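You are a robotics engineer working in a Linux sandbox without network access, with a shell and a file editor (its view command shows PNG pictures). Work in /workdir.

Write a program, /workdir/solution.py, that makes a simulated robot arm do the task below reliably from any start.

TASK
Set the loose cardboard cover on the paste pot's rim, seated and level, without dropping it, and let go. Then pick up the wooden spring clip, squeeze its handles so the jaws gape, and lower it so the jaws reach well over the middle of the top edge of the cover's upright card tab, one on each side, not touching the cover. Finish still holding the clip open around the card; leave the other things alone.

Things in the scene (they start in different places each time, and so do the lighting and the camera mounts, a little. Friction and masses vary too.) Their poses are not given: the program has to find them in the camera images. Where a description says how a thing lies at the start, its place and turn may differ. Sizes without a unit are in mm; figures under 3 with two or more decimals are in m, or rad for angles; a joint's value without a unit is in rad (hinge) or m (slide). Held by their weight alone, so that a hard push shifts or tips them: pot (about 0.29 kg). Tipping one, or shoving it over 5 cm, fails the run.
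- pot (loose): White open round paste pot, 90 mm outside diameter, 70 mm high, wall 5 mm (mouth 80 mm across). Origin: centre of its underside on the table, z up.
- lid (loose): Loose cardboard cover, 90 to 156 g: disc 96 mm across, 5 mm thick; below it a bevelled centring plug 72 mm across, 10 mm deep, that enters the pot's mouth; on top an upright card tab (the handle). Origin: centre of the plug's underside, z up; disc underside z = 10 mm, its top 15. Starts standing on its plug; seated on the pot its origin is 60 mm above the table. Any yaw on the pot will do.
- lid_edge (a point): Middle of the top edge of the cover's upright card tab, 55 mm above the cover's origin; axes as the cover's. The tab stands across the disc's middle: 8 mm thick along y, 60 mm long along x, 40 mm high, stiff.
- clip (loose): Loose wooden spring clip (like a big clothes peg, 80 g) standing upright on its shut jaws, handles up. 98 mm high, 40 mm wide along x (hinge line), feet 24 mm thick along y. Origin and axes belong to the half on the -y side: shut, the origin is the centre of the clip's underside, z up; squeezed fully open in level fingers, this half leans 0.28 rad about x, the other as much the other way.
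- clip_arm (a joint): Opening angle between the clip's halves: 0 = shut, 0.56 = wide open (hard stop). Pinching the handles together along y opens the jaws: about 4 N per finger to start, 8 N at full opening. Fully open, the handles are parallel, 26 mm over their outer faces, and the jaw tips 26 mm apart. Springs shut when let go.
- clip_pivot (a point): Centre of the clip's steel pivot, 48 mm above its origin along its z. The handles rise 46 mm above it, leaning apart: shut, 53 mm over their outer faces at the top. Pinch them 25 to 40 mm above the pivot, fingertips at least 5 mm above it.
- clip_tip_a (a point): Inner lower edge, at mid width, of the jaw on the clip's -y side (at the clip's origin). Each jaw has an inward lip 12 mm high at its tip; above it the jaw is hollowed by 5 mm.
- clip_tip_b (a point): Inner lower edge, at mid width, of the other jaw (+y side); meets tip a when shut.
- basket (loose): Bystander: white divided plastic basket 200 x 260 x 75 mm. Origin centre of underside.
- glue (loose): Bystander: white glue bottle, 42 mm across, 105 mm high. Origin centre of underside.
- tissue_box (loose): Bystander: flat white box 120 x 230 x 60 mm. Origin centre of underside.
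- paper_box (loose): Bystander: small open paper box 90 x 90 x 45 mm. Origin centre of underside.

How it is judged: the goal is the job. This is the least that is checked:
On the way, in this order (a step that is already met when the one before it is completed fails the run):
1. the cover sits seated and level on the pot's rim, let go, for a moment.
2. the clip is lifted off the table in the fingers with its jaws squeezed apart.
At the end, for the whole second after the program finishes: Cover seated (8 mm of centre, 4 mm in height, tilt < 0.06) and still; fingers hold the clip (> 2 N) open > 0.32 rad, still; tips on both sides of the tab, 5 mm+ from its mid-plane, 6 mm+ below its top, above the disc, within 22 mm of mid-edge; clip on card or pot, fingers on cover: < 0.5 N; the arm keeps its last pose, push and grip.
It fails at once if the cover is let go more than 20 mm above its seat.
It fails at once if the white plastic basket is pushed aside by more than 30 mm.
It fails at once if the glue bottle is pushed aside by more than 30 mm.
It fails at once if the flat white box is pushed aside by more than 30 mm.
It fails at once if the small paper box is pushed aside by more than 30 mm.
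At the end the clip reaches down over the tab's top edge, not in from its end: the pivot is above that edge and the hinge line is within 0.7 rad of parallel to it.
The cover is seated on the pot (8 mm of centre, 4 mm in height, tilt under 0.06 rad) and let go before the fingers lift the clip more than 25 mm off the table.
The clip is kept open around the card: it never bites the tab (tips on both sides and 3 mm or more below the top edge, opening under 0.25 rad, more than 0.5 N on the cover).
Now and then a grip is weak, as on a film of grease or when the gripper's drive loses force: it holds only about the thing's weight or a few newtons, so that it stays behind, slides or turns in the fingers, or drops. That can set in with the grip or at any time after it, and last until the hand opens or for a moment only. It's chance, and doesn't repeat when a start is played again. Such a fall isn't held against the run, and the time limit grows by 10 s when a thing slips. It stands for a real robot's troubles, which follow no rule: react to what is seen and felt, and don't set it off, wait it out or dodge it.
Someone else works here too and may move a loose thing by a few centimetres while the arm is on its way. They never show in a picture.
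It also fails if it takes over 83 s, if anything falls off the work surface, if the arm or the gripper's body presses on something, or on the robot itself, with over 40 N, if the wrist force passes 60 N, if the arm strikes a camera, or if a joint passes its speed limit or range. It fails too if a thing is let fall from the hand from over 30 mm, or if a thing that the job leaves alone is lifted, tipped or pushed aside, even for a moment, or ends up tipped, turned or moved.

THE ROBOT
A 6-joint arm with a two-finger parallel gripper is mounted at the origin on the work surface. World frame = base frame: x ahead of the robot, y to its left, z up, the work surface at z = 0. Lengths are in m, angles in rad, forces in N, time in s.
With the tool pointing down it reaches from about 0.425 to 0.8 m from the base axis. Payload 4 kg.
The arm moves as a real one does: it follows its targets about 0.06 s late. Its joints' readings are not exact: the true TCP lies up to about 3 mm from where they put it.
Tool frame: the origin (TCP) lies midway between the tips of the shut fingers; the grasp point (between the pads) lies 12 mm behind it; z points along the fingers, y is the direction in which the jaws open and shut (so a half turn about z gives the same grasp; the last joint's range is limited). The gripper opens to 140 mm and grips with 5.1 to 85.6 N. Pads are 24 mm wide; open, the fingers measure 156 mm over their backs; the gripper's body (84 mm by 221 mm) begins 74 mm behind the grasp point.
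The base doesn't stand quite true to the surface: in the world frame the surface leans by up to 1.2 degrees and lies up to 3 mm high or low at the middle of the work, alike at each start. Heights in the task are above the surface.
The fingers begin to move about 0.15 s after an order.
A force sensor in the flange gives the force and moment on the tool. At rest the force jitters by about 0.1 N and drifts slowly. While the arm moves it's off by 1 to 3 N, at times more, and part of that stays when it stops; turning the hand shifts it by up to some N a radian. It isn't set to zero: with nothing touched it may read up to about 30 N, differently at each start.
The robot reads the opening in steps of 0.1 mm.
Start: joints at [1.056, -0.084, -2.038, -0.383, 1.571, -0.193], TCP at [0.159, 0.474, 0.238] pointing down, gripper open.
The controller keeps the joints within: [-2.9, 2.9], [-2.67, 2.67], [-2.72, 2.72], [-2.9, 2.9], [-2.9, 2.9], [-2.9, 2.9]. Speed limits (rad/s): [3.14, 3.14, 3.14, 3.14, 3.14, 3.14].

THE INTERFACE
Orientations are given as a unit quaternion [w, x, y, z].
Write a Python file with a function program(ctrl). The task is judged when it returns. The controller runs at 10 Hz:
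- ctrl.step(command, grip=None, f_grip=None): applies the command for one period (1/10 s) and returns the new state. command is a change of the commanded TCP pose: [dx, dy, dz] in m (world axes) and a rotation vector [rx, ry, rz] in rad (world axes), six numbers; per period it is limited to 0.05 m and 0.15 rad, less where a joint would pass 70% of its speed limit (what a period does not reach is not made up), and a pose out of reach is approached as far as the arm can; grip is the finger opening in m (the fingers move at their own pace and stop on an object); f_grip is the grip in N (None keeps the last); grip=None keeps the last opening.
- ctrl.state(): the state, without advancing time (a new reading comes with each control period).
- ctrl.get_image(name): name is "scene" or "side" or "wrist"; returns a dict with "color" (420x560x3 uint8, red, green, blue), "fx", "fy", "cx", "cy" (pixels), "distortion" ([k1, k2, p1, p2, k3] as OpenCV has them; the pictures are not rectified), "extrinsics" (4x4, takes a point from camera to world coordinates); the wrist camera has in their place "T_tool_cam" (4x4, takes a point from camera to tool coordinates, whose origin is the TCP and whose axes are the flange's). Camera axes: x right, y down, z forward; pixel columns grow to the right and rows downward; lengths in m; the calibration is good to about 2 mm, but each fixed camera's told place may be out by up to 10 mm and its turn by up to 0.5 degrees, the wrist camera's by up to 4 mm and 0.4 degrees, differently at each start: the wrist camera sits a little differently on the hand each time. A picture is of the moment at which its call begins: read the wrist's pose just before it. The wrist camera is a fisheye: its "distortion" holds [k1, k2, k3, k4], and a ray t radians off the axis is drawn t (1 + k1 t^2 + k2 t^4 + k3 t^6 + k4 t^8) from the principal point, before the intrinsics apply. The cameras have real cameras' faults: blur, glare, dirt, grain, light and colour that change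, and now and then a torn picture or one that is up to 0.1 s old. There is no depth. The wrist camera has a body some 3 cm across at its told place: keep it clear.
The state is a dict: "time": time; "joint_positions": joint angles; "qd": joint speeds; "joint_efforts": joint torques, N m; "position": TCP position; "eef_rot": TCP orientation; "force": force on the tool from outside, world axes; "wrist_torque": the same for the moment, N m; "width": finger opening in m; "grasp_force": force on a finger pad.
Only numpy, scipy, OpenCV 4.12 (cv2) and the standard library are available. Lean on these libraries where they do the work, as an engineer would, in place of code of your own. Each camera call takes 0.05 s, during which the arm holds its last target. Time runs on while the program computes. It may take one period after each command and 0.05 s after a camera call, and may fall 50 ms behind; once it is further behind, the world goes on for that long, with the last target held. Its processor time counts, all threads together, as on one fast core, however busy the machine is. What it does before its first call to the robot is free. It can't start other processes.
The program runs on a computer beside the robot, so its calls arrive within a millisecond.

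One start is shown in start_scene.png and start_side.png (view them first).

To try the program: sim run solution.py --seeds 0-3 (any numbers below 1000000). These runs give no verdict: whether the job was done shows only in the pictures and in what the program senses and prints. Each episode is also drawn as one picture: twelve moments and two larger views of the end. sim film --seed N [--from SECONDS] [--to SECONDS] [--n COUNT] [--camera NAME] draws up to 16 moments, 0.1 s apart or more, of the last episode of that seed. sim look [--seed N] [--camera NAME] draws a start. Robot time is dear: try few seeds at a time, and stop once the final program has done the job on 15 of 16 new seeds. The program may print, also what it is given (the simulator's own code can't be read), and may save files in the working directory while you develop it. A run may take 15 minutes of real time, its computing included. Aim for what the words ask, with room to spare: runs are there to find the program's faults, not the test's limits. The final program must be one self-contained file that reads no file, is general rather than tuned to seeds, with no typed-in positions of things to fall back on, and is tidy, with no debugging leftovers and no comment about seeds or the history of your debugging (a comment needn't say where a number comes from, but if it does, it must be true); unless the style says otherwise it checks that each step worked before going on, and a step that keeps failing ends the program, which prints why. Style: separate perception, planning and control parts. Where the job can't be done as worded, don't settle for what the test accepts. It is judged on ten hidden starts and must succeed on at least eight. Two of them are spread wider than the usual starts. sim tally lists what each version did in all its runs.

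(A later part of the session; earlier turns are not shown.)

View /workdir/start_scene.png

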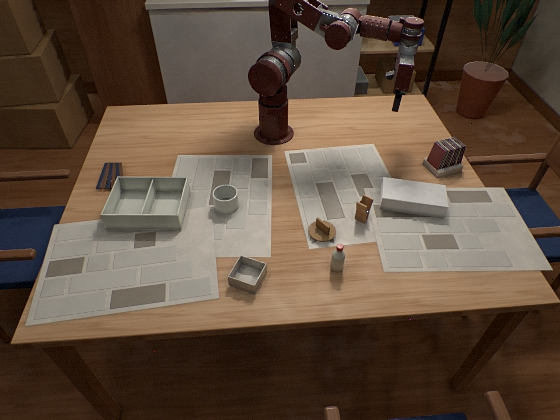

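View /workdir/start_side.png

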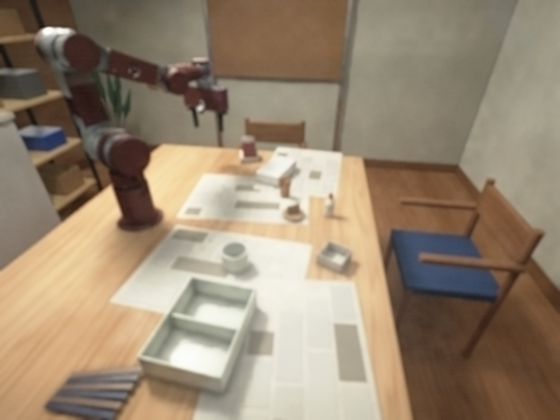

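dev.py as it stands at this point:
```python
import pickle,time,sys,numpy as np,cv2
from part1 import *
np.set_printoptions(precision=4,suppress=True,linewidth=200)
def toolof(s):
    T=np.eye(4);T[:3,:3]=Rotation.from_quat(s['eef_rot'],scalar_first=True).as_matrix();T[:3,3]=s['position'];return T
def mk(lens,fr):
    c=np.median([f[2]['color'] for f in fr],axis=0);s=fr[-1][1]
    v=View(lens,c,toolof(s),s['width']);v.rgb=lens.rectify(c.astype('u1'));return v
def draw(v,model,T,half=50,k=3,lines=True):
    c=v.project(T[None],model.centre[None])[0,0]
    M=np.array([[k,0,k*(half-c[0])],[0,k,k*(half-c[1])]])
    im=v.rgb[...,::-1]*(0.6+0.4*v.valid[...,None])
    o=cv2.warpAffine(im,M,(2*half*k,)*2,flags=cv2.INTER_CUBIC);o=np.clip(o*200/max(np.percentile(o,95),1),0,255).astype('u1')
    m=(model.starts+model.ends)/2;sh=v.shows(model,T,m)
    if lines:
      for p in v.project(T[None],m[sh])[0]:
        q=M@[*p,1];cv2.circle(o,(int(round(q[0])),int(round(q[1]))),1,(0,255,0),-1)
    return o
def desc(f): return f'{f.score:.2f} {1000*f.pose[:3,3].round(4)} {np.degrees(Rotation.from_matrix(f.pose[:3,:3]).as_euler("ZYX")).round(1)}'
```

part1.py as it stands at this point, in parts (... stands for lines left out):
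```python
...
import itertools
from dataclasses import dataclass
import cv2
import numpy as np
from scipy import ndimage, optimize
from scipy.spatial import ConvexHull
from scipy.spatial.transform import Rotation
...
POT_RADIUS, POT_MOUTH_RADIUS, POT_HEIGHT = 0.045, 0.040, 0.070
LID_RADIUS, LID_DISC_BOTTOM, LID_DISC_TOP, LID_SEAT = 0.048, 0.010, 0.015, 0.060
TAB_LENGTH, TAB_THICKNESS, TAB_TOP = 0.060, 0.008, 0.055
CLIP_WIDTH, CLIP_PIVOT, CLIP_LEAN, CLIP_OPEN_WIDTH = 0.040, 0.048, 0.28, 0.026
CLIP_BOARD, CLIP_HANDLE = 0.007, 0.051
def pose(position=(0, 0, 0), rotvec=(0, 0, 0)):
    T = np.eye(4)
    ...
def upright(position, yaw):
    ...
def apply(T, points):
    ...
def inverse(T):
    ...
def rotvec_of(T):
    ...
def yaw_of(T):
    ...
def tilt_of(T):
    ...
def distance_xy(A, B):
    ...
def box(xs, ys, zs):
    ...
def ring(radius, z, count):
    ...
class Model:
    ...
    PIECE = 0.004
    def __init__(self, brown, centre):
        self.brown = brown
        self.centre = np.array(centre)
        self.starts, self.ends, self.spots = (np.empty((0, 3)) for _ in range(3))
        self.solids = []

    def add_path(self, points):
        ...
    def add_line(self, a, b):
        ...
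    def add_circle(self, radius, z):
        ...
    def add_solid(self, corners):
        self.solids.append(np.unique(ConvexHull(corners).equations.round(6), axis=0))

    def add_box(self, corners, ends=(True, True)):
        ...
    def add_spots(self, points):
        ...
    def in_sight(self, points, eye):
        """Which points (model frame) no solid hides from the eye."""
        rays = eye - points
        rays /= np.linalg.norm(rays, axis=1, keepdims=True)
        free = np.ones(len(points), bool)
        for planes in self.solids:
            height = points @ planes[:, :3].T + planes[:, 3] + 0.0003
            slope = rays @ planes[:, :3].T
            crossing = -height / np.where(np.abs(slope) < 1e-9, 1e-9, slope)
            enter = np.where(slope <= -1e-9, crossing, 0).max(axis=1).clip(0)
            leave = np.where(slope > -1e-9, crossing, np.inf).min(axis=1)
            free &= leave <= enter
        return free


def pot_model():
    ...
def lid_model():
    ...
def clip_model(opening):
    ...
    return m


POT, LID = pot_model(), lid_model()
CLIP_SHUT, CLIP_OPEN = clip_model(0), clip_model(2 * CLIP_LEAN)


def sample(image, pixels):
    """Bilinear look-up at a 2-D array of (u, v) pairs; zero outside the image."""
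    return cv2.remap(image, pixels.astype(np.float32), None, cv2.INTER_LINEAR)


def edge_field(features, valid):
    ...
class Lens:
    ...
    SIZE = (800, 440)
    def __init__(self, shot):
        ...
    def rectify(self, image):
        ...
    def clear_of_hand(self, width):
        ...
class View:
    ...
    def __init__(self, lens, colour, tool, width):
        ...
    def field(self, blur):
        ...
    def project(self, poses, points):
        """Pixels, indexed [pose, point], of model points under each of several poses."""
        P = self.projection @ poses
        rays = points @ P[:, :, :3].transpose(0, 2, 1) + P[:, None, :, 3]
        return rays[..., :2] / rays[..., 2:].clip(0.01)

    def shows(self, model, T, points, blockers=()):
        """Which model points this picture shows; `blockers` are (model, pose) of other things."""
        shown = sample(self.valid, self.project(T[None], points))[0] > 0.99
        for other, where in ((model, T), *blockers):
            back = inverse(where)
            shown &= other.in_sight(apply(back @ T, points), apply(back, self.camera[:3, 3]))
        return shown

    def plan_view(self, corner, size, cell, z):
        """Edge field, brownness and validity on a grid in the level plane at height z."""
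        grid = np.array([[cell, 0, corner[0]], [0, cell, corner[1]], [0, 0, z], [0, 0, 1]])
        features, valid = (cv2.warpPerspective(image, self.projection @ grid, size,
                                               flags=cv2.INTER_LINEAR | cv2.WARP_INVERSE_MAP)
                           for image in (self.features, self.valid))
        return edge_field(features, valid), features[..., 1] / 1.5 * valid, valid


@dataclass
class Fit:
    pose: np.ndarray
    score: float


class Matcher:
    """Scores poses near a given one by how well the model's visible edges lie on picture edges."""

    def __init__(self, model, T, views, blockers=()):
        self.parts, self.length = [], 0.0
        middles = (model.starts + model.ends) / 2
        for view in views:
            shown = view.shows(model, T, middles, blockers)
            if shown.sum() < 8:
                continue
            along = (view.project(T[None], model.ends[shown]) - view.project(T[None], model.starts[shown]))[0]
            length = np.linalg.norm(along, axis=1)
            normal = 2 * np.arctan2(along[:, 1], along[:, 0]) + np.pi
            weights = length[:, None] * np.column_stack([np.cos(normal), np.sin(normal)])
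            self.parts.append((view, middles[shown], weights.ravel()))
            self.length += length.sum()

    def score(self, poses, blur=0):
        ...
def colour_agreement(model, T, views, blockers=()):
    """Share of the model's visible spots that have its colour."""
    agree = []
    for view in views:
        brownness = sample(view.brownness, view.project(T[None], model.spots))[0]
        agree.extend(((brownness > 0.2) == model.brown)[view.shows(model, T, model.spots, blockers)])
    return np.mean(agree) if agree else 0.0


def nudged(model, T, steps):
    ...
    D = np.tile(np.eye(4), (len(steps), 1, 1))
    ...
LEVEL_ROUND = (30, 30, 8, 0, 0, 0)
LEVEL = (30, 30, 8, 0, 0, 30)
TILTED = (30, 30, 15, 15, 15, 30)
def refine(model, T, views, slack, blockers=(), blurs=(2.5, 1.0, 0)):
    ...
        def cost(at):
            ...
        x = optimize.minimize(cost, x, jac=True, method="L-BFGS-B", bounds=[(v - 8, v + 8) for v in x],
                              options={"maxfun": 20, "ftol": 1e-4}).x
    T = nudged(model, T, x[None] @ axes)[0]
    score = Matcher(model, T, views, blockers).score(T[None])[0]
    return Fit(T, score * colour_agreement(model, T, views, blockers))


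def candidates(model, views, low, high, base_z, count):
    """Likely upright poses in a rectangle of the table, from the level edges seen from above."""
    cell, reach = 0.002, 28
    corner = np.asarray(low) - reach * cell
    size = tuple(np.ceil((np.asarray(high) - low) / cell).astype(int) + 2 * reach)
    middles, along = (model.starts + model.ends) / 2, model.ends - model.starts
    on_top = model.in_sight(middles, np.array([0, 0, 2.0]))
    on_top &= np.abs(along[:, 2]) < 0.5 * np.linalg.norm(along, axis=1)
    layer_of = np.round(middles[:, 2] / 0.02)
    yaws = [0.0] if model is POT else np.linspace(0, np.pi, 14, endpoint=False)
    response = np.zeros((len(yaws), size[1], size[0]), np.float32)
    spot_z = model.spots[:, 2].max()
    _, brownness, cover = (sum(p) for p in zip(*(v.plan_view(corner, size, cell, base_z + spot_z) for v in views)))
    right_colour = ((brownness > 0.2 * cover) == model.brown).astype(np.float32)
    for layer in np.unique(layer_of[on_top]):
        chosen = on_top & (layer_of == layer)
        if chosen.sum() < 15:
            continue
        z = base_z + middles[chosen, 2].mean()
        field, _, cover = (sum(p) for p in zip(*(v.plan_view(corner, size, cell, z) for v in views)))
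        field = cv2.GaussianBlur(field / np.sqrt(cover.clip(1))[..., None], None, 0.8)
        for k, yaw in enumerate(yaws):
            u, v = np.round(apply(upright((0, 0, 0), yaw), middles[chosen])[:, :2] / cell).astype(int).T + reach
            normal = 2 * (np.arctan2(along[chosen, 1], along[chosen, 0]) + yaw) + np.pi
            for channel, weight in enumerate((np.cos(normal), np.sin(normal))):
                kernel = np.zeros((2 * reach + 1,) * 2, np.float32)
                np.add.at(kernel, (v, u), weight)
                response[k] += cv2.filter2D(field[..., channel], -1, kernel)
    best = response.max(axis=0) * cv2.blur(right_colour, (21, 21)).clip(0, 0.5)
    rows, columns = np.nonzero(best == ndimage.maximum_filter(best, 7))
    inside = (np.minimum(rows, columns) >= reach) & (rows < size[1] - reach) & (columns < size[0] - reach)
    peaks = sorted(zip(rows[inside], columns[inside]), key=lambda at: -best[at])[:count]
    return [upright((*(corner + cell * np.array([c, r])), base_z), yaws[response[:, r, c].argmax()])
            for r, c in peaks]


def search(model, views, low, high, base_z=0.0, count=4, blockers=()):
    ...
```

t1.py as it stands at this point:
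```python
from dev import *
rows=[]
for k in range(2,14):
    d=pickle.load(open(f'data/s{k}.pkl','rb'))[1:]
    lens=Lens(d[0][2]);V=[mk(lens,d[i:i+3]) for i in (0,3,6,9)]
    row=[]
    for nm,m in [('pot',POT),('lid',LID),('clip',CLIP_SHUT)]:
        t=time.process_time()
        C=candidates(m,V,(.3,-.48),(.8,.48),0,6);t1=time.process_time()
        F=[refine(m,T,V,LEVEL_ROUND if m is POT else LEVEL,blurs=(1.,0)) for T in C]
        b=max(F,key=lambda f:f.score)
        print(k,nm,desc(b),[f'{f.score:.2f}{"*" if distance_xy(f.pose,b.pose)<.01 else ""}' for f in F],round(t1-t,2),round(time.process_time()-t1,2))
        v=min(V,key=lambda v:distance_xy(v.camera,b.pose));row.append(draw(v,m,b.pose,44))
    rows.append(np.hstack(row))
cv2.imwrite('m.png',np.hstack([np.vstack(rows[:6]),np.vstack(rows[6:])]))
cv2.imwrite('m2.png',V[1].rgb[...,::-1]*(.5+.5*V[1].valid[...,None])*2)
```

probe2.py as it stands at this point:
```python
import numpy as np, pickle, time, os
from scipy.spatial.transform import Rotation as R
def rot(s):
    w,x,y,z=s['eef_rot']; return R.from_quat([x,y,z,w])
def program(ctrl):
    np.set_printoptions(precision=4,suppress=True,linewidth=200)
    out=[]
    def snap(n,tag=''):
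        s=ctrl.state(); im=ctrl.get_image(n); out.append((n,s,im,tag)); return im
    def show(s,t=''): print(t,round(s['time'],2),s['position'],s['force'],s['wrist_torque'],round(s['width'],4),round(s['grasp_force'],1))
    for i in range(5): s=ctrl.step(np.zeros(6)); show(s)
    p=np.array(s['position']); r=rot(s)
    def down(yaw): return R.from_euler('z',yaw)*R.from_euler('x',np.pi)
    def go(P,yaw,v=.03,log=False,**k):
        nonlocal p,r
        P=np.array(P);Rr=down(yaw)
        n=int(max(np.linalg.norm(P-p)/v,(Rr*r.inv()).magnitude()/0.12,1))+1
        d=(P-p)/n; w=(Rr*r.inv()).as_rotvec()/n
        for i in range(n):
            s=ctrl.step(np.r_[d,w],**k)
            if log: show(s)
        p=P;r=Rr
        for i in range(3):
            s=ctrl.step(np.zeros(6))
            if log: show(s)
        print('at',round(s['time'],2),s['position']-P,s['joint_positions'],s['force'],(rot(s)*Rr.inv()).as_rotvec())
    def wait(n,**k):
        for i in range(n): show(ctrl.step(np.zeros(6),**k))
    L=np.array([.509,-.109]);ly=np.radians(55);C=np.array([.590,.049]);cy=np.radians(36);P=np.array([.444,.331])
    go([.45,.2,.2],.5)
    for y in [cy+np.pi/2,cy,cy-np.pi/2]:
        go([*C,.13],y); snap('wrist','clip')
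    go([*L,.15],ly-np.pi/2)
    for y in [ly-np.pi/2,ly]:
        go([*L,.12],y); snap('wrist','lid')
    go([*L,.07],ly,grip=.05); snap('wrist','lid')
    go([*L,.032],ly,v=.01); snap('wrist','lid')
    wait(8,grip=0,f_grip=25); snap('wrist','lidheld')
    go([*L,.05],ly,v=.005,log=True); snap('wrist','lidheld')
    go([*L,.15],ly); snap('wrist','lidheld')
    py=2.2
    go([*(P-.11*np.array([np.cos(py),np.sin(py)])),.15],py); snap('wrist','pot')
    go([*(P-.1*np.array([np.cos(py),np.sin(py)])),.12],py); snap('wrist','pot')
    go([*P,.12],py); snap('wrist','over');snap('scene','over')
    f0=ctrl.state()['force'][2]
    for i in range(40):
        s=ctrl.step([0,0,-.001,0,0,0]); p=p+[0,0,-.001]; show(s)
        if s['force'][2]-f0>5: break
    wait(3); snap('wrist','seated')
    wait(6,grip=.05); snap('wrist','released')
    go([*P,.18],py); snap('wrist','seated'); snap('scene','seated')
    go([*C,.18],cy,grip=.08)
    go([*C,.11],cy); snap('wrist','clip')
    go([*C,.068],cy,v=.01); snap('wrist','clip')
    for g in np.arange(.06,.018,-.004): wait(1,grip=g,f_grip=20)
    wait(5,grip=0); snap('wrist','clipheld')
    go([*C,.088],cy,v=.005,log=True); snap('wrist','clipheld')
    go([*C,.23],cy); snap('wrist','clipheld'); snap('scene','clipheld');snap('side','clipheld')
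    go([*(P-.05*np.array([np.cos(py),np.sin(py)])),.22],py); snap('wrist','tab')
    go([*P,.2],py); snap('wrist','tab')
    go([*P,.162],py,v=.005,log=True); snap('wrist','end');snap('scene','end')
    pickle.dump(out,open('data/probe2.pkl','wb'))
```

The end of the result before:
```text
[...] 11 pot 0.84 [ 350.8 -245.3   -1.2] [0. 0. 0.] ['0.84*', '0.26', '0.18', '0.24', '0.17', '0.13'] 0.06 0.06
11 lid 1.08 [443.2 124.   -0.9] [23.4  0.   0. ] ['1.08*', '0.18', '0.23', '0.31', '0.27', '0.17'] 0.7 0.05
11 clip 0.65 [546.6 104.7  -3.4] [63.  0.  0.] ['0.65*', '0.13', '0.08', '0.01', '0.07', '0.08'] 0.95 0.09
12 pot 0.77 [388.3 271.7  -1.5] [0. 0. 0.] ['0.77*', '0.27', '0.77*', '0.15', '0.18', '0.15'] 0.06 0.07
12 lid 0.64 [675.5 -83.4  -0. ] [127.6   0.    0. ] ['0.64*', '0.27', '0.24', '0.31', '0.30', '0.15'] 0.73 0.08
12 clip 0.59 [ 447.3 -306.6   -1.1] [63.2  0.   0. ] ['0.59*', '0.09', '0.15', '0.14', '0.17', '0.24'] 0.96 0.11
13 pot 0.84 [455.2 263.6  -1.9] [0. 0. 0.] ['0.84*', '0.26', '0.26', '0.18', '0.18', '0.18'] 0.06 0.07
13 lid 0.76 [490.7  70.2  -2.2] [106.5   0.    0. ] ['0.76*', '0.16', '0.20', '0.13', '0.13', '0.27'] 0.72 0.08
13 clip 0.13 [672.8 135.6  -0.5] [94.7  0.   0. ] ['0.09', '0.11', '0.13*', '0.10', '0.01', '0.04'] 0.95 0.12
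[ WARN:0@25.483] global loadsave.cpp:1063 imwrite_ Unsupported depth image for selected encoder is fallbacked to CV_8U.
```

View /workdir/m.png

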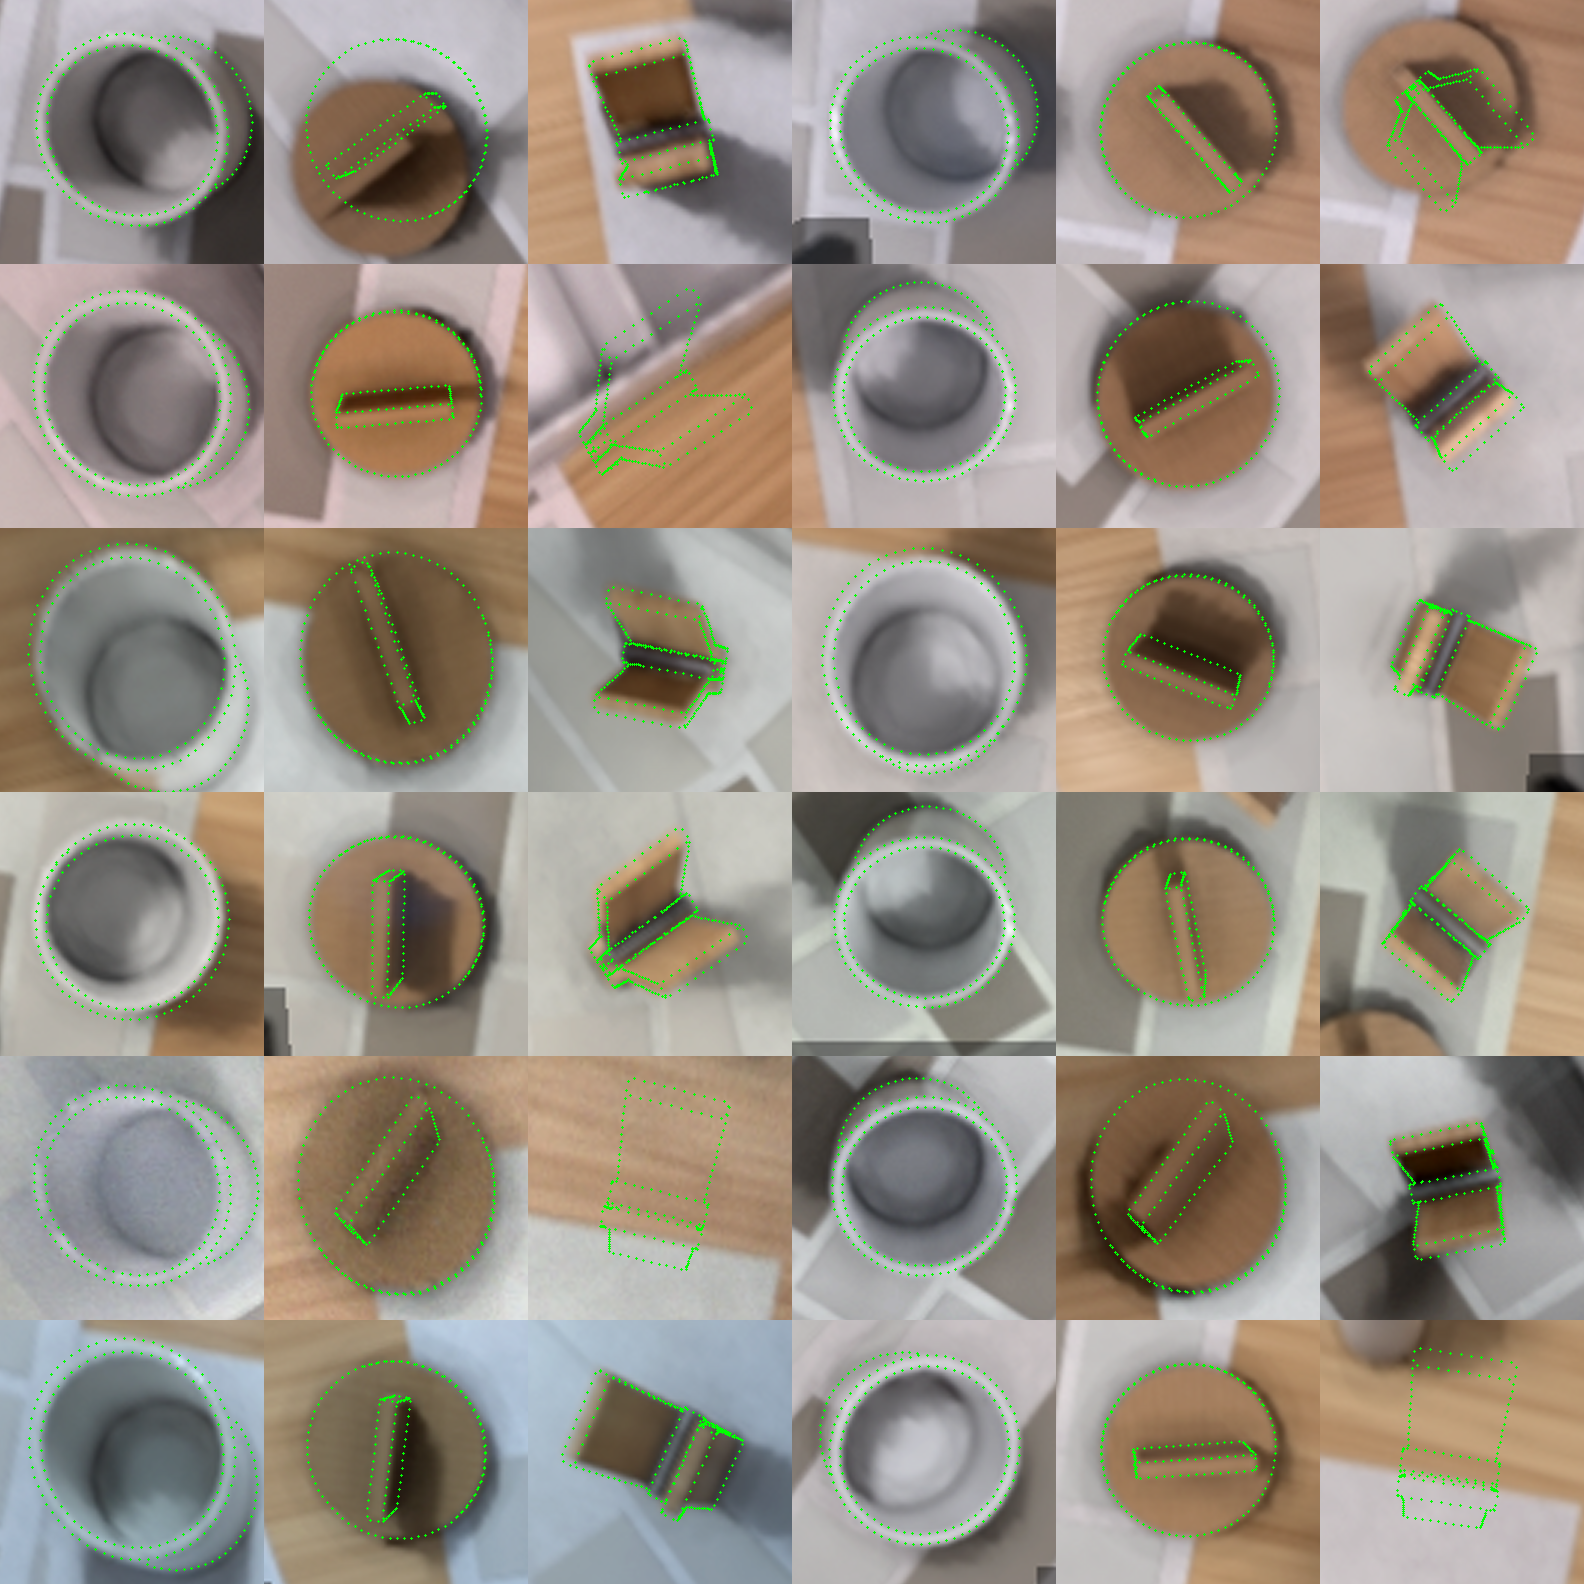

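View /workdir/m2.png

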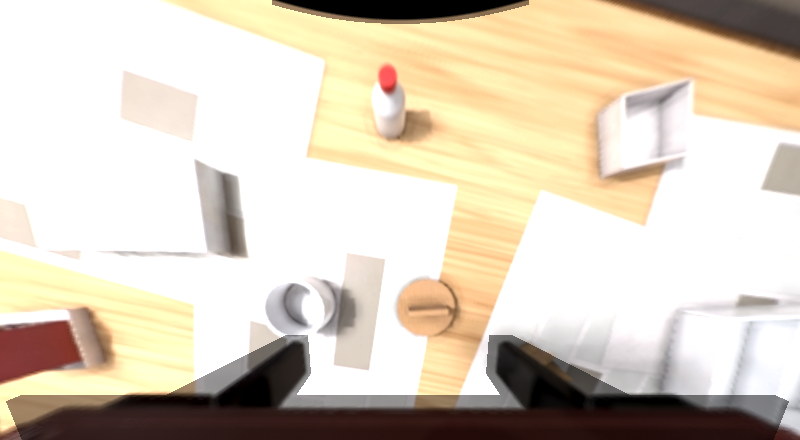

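```bash
cd /workdir; python3 - <<'E'
s=open('part1.py').read()
a=s.index('    def plan_view'); b=s.index('@dataclass')
s=s[:a].rstrip()+'\n\n\n'+s[b:]
a=s.index('def candidates')
s=s[:a]+'''def scan(model, views, places, attitudes, count):
    """The most promising poses among all pairs of a place (n x 3) and an attitude."""
    centres = places + apply(attitudes[0], model.centre)
    votes = cover = 0
    for view in views:
        pixels = view.project(np.eye(4)[None], centres)
        matching = ((view.brownness > BROWN) == model.brown) * view.valid
        votes = votes + sample(cv2.blur(matching, (15, 15)), pixels)[0]
        cover = cover + sample(view.valid, pixels)[0]
    places = places[votes > 0.4 * cover]
    tiles = np.floor((places[:, :2] - places[:, :2].min(axis=0, initial=1.0)) / 0.09) @ (1, 100)
    found = []
    for tile in np.unique(tiles):
        here = places[tiles == tile]
        middle = pose(here.mean(axis=0))
        nearest = sorted(views, key=lambda view: distance_xy(view.camera, middle))[:2]
        for attitude in attitudes:
            poses = np.tile(attitude, (len(here), 1, 1))
            poses[:, :3, 3] += here
            scores = Matcher(model, middle @ attitude, nearest, stride=2).score(poses, blur=1.0)
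            found.append(Fit(poses[scores.argmax()], scores.max()))
    best = []
    for fit in sorted(found, key=lambda fit: -fit.score):
        if len(best) < count and sum(distance_xy(fit.pose, T) < 0.02 for T in best) < 2:
            best.append(fit.pose)
    return best


def grid(low, high, z, step=0.004):
    xs, ys = np.meshgrid(np.arange(low[0], high[0], step), np.arange(low[1], high[1], step))
    return np.column_stack([xs.ravel(), ys.ravel(), np.full(xs.size, z)])


def search(model, views, places, count=4, blockers=()):
    """The best fit of a thing that stands upright at one of the places."""
    yaws = [0.0] if model is POT else np.linspace(0, np.pi, 12, endpoint=False)
    starts = scan(model, views, places, [upright((0, 0, 0), yaw) for yaw in yaws], count)
    fits = [refine(model, T, views, LEVEL_ROUND if model is POT else LEVEL, blockers, (1.0, 0)) for T in starts]
    return max(fits, key=lambda fit: fit.score, default=Fit(np.eye(4), 0.0))
'''
s=s.replace('''    def __init__(self, model, T, views, blockers=()):
        self.parts, self.length = [], 0.0
        middles = (model.starts + model.ends) / 2
''','''    def __init__(self, model, T, views, blockers=(), stride=1):
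        self.parts, self.length = [], 0.0
        starts, ends = model.starts[::stride], model.ends[::stride]
        middles = (starts + ends) / 2
''').replace("model.ends[shown]) - view.project(T[None], model.starts[shown]))","ends[shown]) - view.project(T[None], starts[shown]))").replace("length = np.linalg.norm(along, axis=1)\n            normal","length = stride * np.linalg.norm(along, axis=1)\n            normal").replace("brownness > 0.2)","brownness > BROWN)").replace("def sample(image","BROWN = 0.2  # log(red / blue), relative to the white things in view\n\n\ndef sample(image")
s=s.replace('''        P = self.projection @ poses
        rays = points @ P[:, :, :3].transpose(0, 2, 1) + P[:, None, :, 3]
        return rays[..., :2] / rays[..., 2:].clip(0.01)
''','''        rows = (self.projection @ poses).transpose(1, 0, 2).astype(np.float32)
        u, v, depth = rows @ np.vstack([points.T, np.ones(len(points))]).astype(np.float32)
        depth = np.maximum(depth, 0.01)
        return cv2.merge([u / depth, v / depth])
''').replace("pixels.astype(np.float32), None","pixels, None").replace("along = (view.project(T[None], ends","along = (view.project(T[None], ends").replace("self.parts.append((view, middles[shown], weights.ravel()))","self.parts.append((view, middles[shown], weights.ravel().astype(np.float32)))")
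s=s.replace('''        free = np.ones(len(points), bool)
        for planes in self.solids:
            height = points @ planes[:, :3].T + planes[:, 3] + 0.0003
            slope = rays @ planes[:, :3].T
            crossing = -height / np.where(np.abs(slope) < 1e-9, 1e-9, slope)
            enter = np.where(slope <= -1e-9, crossing, 0).max(axis=1).clip(0)
            leave = np.where(slope > -1e-9, crossing, np.inf).min(axis=1)
            free &= leave <= enter
        return free
''','''        height = self.planes[:, :3] @ points.T + self.planes[:, 3:] + 0.0003
        slope = self.planes[:, :3] @ rays.T
        inward = slope < -1e-9
        crossing = -height / np.where(inward, slope, slope.clip(1e-9))
        enter = np.maximum.reduceat(np.where(inward, crossing, 0), self.first_planes).clip(0)
        leave = np.minimum.reduceat(np.where(inward, np.inf, crossing), self.first_planes)
        return np.all(leave <= enter, axis=0)
''').replace("        self.solids = []\n","        self.planes, self.first_planes = np.empty((0, 4)), []\n").replace("        self.solids.append(np.unique(ConvexHull(corners).equations.round(6), axis=0))","        self.first_planes.append(len(self.planes))\n        self.planes = np.vstack([self.planes, np.unique(ConvexHull(corners).equations.round(6), axis=0)])")
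open('part1.py','w').write(s)
s=open('t1.py').read()
s=s.replace("C=candidates(m,V,(.3,-.48),(.8,.48),0,6)","G=grid((.28,-.48),(.8,.48),0);r=np.hypot(*G.T[:2]);G=G[(r>.38)&(r<.8)];C=scan(m,V,G,[upright((0,0,0),y) for y in ([0] if m is POT else np.arange(12)*np.pi/12)],6)")
open('t1.py','w').write(s)
E
OMP_NUM_THREADS=1 python3 t1.py
cat > t2.py <<'E'
from dev import *
d=pickle.load(open('data/probe2.pkl','rb'));lens=Lens(d[0][2]);V={i:mk(lens,[f]) for i,f in enumerate(d) if f[0]=='wrist'}
T=[]
def rep(tag,m,f,ii):
    print(tag,ii,desc(f),'| in tool',desc(Fit(np.diag([1,-1,-1,1])@inverse(V[ii[-1]].tool)@f.pose,0)))
    T.append(draw(V[ii[-1]],m,f.pose,66,3))
for ii in [[0],[1],[2],[18],[19],[0,1,2],[1,18,19]]:
    f=search(CLIP_SHUT,[V[i] for i in ii],grid((.54,0),(.64,.1),0));rep('clip',CLIP_SHUT,f,ii)
for ii in [[3],[4],[5],[6]]:
    f=search(LID,[V[i] for i in ii],grid((.46,-.15),(.56,-.05),0));rep('lid',LID,f,ii)
F=np.diag([1,-1,-1,1.])
for i in [7,8,9,10,11,12,14]:
    f=refine(LID,V[i].tool@F@pose((0,0,-.04)),[V[i]],(10,10,10,2,8,2));rep('heldlid',LID,f,[i])
for ii in [[10],[11],[10,11]]:
    f=search(POT,[V[i] for i in ii],grid((.4,.28),(.5,.38),0));rep('pot',POT,f,ii)
for ii in [[15],[16],[25],[15,16,25]]:
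    f=search(LID,[V[i] for i in ii],grid((.4,.28),(.5,.38),.06));f=refine(LID,f.pose,[V[i] for i in ii],TILTED);rep('seated',LID,f,ii)
for i in [20,21,22,25,26,27]:
    f=refine(CLIP_OPEN,V[i].tool@F@pose((0,0,-.076)),[V[i]],(10,10,10,8,8,3));rep('heldclip',CLIP_OPEN,f,[i])
T=T[3:5]+T[9:13]+T[15:16]+T[19:20]+T[22:24]+T[-6:]
cv2.imwrite('m2.png',np.vstack([np.hstack(T[i:i+4]) for i in range(0,16,4)]))
E
OMP_NUM_THREADS=1 python3 t2.py
```

View /workdir/m2.png

```text
2 pot 0.74 [495.3 235.5  -2.6] [0. 0. 0.] ['0.74*', '0.74*', '0.22', '0.17', '0.26', '0.13'] 0.08 0.05
2 lid 0.46 [ 480.6 -240.6    2.8] [85.2  0.   0. ] ['0.46*', '0.39*', '0.33', '0.32', '0.33', '0.12'] 0.19 0.05
2 clip 0.66 [640.3 -96.3  -3.9] [90.8  0.   0. ] ['0.66*', '0.66*', '0.16', '0.10', '0.30', '0.15'] 0.31 0.06
3 pot 0.74 [ 529.5 -281.8   -5.5] [0. 0. 0.] ['0.74*', '0.22', '0.21', '0.20', '0.64*', '0.11'] 0.07 0.05
3 lid 1.12 [445.7 115.7  -5.6] [107.8   0.    0. ] ['1.12*', '1.04*', '0.25', '0.23', '0.26', '0.28'] 0.21 0.05
3 clip 0.66 [613.9 236.3  -5.4] [150.5   0.    0. ] ['0.66*', '0.66*', '0.21', '0.25', '0.21', '0.28'] 0.33 0.06
4 pot 0.76 [676.6 -65.6  -7.9] [0. 0. 0.] ['0.76*', '0.13', '0.25', '0.17', '0.13', '0.24'] 0.07 0.04
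4 lid 0.87 [655.3 212.5  -6.9] [31.9  0.   0. ] ['0.87*', '0.87*', '0.31', '0.26', '0.26', '0.33'] 0.2 0.05
4 clip 0.69 [ 511.1 -284.2   -6.6] [41.4  0.   0. ] ['0.69*', '0.69*', '0.23', '0.22', '0.18', '0.22'] 0.31 0.06
5 pot 0.73 [541.4  89.9  -0.7] [0. 0. 0.] ['0.73*', '0.73*', '0.30', '0.14', '0.24', '0.16'] 0.07 0.05
5 lid 0.93 [452.1 198.2  -1.3] [5.5 0.  0. ] ['0.92*', '0.93*', '0.29', '0.15', '0.28', '0.18'] 0.21 0.04
5 clip 0.71 [ 597.6 -205.1    0.1] [112.7   0.    0. ] ['0.71*', '0.71*', '0.13', '0.09', '0.24', '0.15'] 0.31 0.07
6 pot 0.66 [ 523.8 -241.2   -0.9] [0. 0. 0.] ['0.66*', '0.26', '0.21', '0.19', '0.20', '0.24'] 0.06 0.04
6 lid 0.63 [690.6 -80.4  -0.2] [129.   0.   0.] ['0.63*', '0.63*', '0.14', '0.14', '0.28', '0.25'] 0.18 0.04
6 clip 0.62 [403.1 286.5   0.9] [120.4   0.    0. ] ['0.62*', '0.28', '0.61*', '0.37', '0.17', '0.14'] 0.27 0.06
7 pot 0.76 [607.2 246.5  -2.7] [0. 0. 0.] ['0.76*', '0.20', '0.76*', '0.20', '0.21', '0.24'] 0.07 0.06
7 lid 0.75 [525.5 -29.1  -1.2] [158.   0.   0.] ['0.74*', '0.75*', '0.32', '0.31', '0.30', '0.11'] 0.19 0.04
7 clip 0.70 [ 560.5 -258.    -0. ] [113.6   0.    0. ] ['0.70*', '0.70*', '0.21', '0.18', '0.06', '0.02'] 0.28 0.05
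8 pot 0.76 [470.5 217.2  -2.4] [0. 0. 0.] ['0.76*', '0.21', '0.20', '0.29', '0.76*', '0.20'] 0.07 0.04
8 lid 0.85 [512.5  63.9  -3. ] [53.8  0.   0. ] ['0.84*', '0.85*', '0.10', '0.09', '0.12', '0.08'] 0.19 0.05
8 clip 0.75 [ 631.1 -113.3   -3.1] [151.2   0.    0. ] ['0.75*', '0.75*', '0.43', '0.08', '0.43', '0.14'] 0.3 0.06
9 pot 0.74 [ 436.9 -106.1   -2. ] [0. 0. 0.] ['0.74*', '0.16', '0.19', '0.28', '0.24', '0.16'] 0.08 0.04
9 lid 0.87 [474.3 302.2   0.1] [155.3   0.    0. ] ['0.87*', '0.87*', '0.21', '0.18', '0.30', '0.29'] 0.2 0.06
9 clip 0.48 [608.7 -92.8  -2.1] [117.9   0.    0. ] ['0.48*', '0.48*', '0.16', '0.21', '0.22', '0.23'] 0.3 0.07
10 pot 0.71 [617.8 153.   -2.5] [0. 0. 0.] ['0.71*', '0.71*', '0.22', '0.22', '0.25', '0.23'] 0.07 0.05
10 lid 0.83 [458.5 -42.7  -3.3] [57.2  0.   0. ] ['0.83*', '0.81*', '0.31', '0.29', '0.19', '0.16'] 0.18 0.05
10 clip 0.73 [ 476.9 -195.6   -2.8] [147.3   0.    0. ] ['0.73*', '0.72*', '0.44', '0.19', '0.17', '0.22'] 0.3 0.06
11 pot 0.84 [ 350.8 -245.3   -1.2] [0. 0. 0.] ['0.84*', '0.18', '0.14', '0.13', '0.26', '0.13'] 0.07 0.04
11 lid 1.06 [443.2 124.1  -0.7] [24.7  0.   0. ] ['1.06*', '1.06*', '0.09', '0.07', '0.31', '0.19'] 0.19 0.04
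11 clip 0.65 [546.6 104.7  -3.5] [62.9  0.   0. ] ['0.65*', '0.65*', '0.19', '0.21', '0.21', '0.14'] 0.3 0.07
12 pot 0.77 [388.2 271.7  -1.3] [0. 0. 0.] ['0.77*', '0.27', '0.27', '0.27', '0.17', '0.21'] 0.07 0.05
12 lid 0.64 [675.7 -83.4  -0. ] [128.5   0.    0. ] ['0.63*', '0.64*', '0.21', '0.27', '0.20', '0.27'] 0.2 0.05
12 clip 0.59 [ 447.4 -306.5   -0.9] [63.  0.  0.] ['0.59*', '0.58*', '0.29', '0.20', '0.17', '0.07'] 0.31 0.07
13 pot 0.84 [455.2 263.6  -1.9] [0. 0. 0.] ['0.84*', '0.84*', '0.18', '0.55', '0.26', '0.55'] 0.07 0.04
13 lid 0.77 [490.7  70.2  -2.4] [107.7   0.    0. ] ['0.77*', '0.77*', '0.12', '0.18', '0.27', '0.27'] 0.2 0.05
13 clip 0.71 [ 448.  -118.1    0.2] [145.2   0.    0. ] ['0.71*', '0.70*', '0.14', '0.17', '0.16', '0.20'] 0.3 0.06
clip [0] 0.60 [593.1  45.2  -1. ] [35.9  0.   0. ] | in tool 0.00 [ -10.6    4.3 -137.7] [-90.1   0.1  -1.1]
clip [1] 0.68 [591.4  49.6  -1. ] [34.8  0.   0. ] | in tool 0.00 [  -5.8   -2.1 -139. ] [-1.2  1.1  0.2]
clip [2] 0.91 [597.2  51.6  -3.8] [34.8  0.   0. ] | in tool 0.00 [   1.6    3.2 -142.2] [88.8 -0.2  1.1]
clip [18] 0.70 [591.5  49.7  -2.6] [35.8  0.   0. ] | in tool 0.00 [  -7.2   -1.2 -123. ] [-0.3  1.3  0.4]
clip [19] 0.69 [591.3  49.1  -4.6] [36.1  0.   0. ] | in tool 0.00 [ -4.8  -2.5 -80.2] [0.1 1.  0.2]
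clip [0, 1, 2] 0.47 [591.9  49.   -1.1] [33.7  0.   0. ] | in tool 0.00 [   0.7   -2.6 -139.5] [87.7 -0.1  1.1]
clip [1, 18, 19] 0.69 [591.2  49.2  -3.9] [35.4  0.   0. ] | in tool 0.00 [ -4.8  -2.3 -79.6] [-0.6  1.   0.2]
lid [3] 1.10 [ 510.5 -109.7   -3.5] [55.9  0.   0. ] | in tool 0.00 [  -1.    -5.2 -132.5] [90.8 -0.2  1.1]
lid [4] 1.12 [ 505.7 -113.7   -3.9] [55.2  0.   0. ] | in tool 0.00 [ -13.5    0.3 -132.3] [0.2 1.  0.3]
lid [5] 1.03 [ 506.  -114.    -3.9] [55.8  0.   0. ] | in tool 0.00 [-13.2   1.8 -84.2] [0.8 1.1 0.5]
lid [6] 1.14 [ 506.7 -114.2   -0.2] [56.8  0.   0. ] | in tool 0.00 [-11.9  -1.1 -40.5] [1.8 1.1 0.3]
heldlid [7] 1.26 [ 503.  -111.1   -2.9] [54.4 -2.   0.5] | in tool 0.00 [-11.4   4.  -43.5] [-0.6 -0.9  0.8]
heldlid [8] 1.28 [ 502.7 -111.4   13.9] [54.4 -2.2  0.4] | in tool 0.00 [-11.4   3.8 -44.5] [-0.6 -1.2  0.7]
heldlid [9] 0.19 [ 505.7 -102.   114. ] [54.4 -0.4  1. ] | in tool 0.00 [ -1.   4. -41.] [-0.6  0.5  0.9]
heldlid [10] 1.26 [513.9 235.7 113.2] [126.7  -1.1  -0.2] | in tool 0.00 [-11.6   4.  -43.4] [ 0.6 -0.  -0.1]
heldlid [11] 0.16 [501.4 253.7  90.1] [125.4   0.4   0.3] | in tool 0.00 [  1.8   4.8 -39.3] [-0.6  1.4  0.6]
heldlid [12] 1.23 [450.5 325.3  85.5] [126.8  -1.6  -0.5] | in tool 0.00 [-11.7   3.8 -43.6] [ 0.7 -0.5 -0.1]
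heldlid [14] 1.24 [451.2 325.6  57.7] [127.   -2.   -0.6] | in tool 0.00 [-11.2   4.2 -43.2] [ 0.9 -1.  -0. ]
pot [10] 0.79 [444.5 324.7  -3. ] [0. 0. 0.] | in tool 0.00 [  99.     7.8 -161.8] [-126.1   -0.6   -0.9]
pot [11] 0.83 [444.7 324.7  -3. ] [0. 0. 0.] | in tool 0.00 [  90.9    9.5 -133.9] [-126.    -0.3   -1. ]
pot [10, 11] 0.83 [444.5 324.8  -3.7] [0. 0. 0.] | in tool 0.00 [  91.1    9.6 -134.7] [-126.    -0.3   -1. ]
seated [15] 1.15 [452.1 324.8  58.9] [128.1   1.5   0.4] | in tool 0.00 [-12.6   1.7 -39.7] [2.1 2.6 0.6]
seated [16] 1.16 [451.7 324.   51.8] [127.3   1.5   0.5] | in tool 0.00 [ -15.     1.  -133.9] [1.3 2.6 0.5]
seated [25] 1.08 [450.5 325.7  52.9] [127.3  -2.3   0.5] | in tool 0.00 [  37.1    3.2 -176. ] [ 1.3 -1.3  0.8]
seated [15, 16, 25] 1.10 [451.2 324.8  54.2] [127.1  -0.4   0.5] | in tool 0.00 [  35.9    3.2 -174.7] [1.1 0.6 0.8]
heldclip [20] 0.41 [597.3  43.6   2.7] [34.2  3.2 -4. ] | in tool 0.00 [ -4.9  -7.1 -76.8] [-1.7  4.5 -3.4]
heldclip [21] 0.41 [594.3  45.9  19.1] [34.2  3.5 -3.1] | in tool 0.00 [ -4.8  -6.4 -77.7] [-1.8  4.6 -2.9]
heldclip [22] 0.47 [592.8  46.8 159.6] [35.1  1.4 -2.8] | in tool 0.00 [ -3.7  -6.9 -75.9] [-0.9  2.3 -2.8]
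heldclip [25] 0.53 [483.8 297.3 151.8] [126.3   2.   -3.7] | in tool 0.00 [ -3.7  -7.4 -76.4] [ 0.3  3.  -3.5]
heldclip [26] 0.43 [453.9 338.2 131.3] [126.3   1.4  -3.5] | in tool 0.00 [ -3.   -7.2 -76.6] [ 0.3  2.4 -3.3]
heldclip [27] 0.71 [456.6 338.3 112.4] [126.2   0.    0.2] | in tool 0.00 [ -2.3   8.3 -76.5] [0.2 0.7 3.1]
[ WARN:0@10.205] global loadsave.cpp:1063 imwrite_ Unsupported depth image for selected encoder is fallbacked to CV_8U.
```

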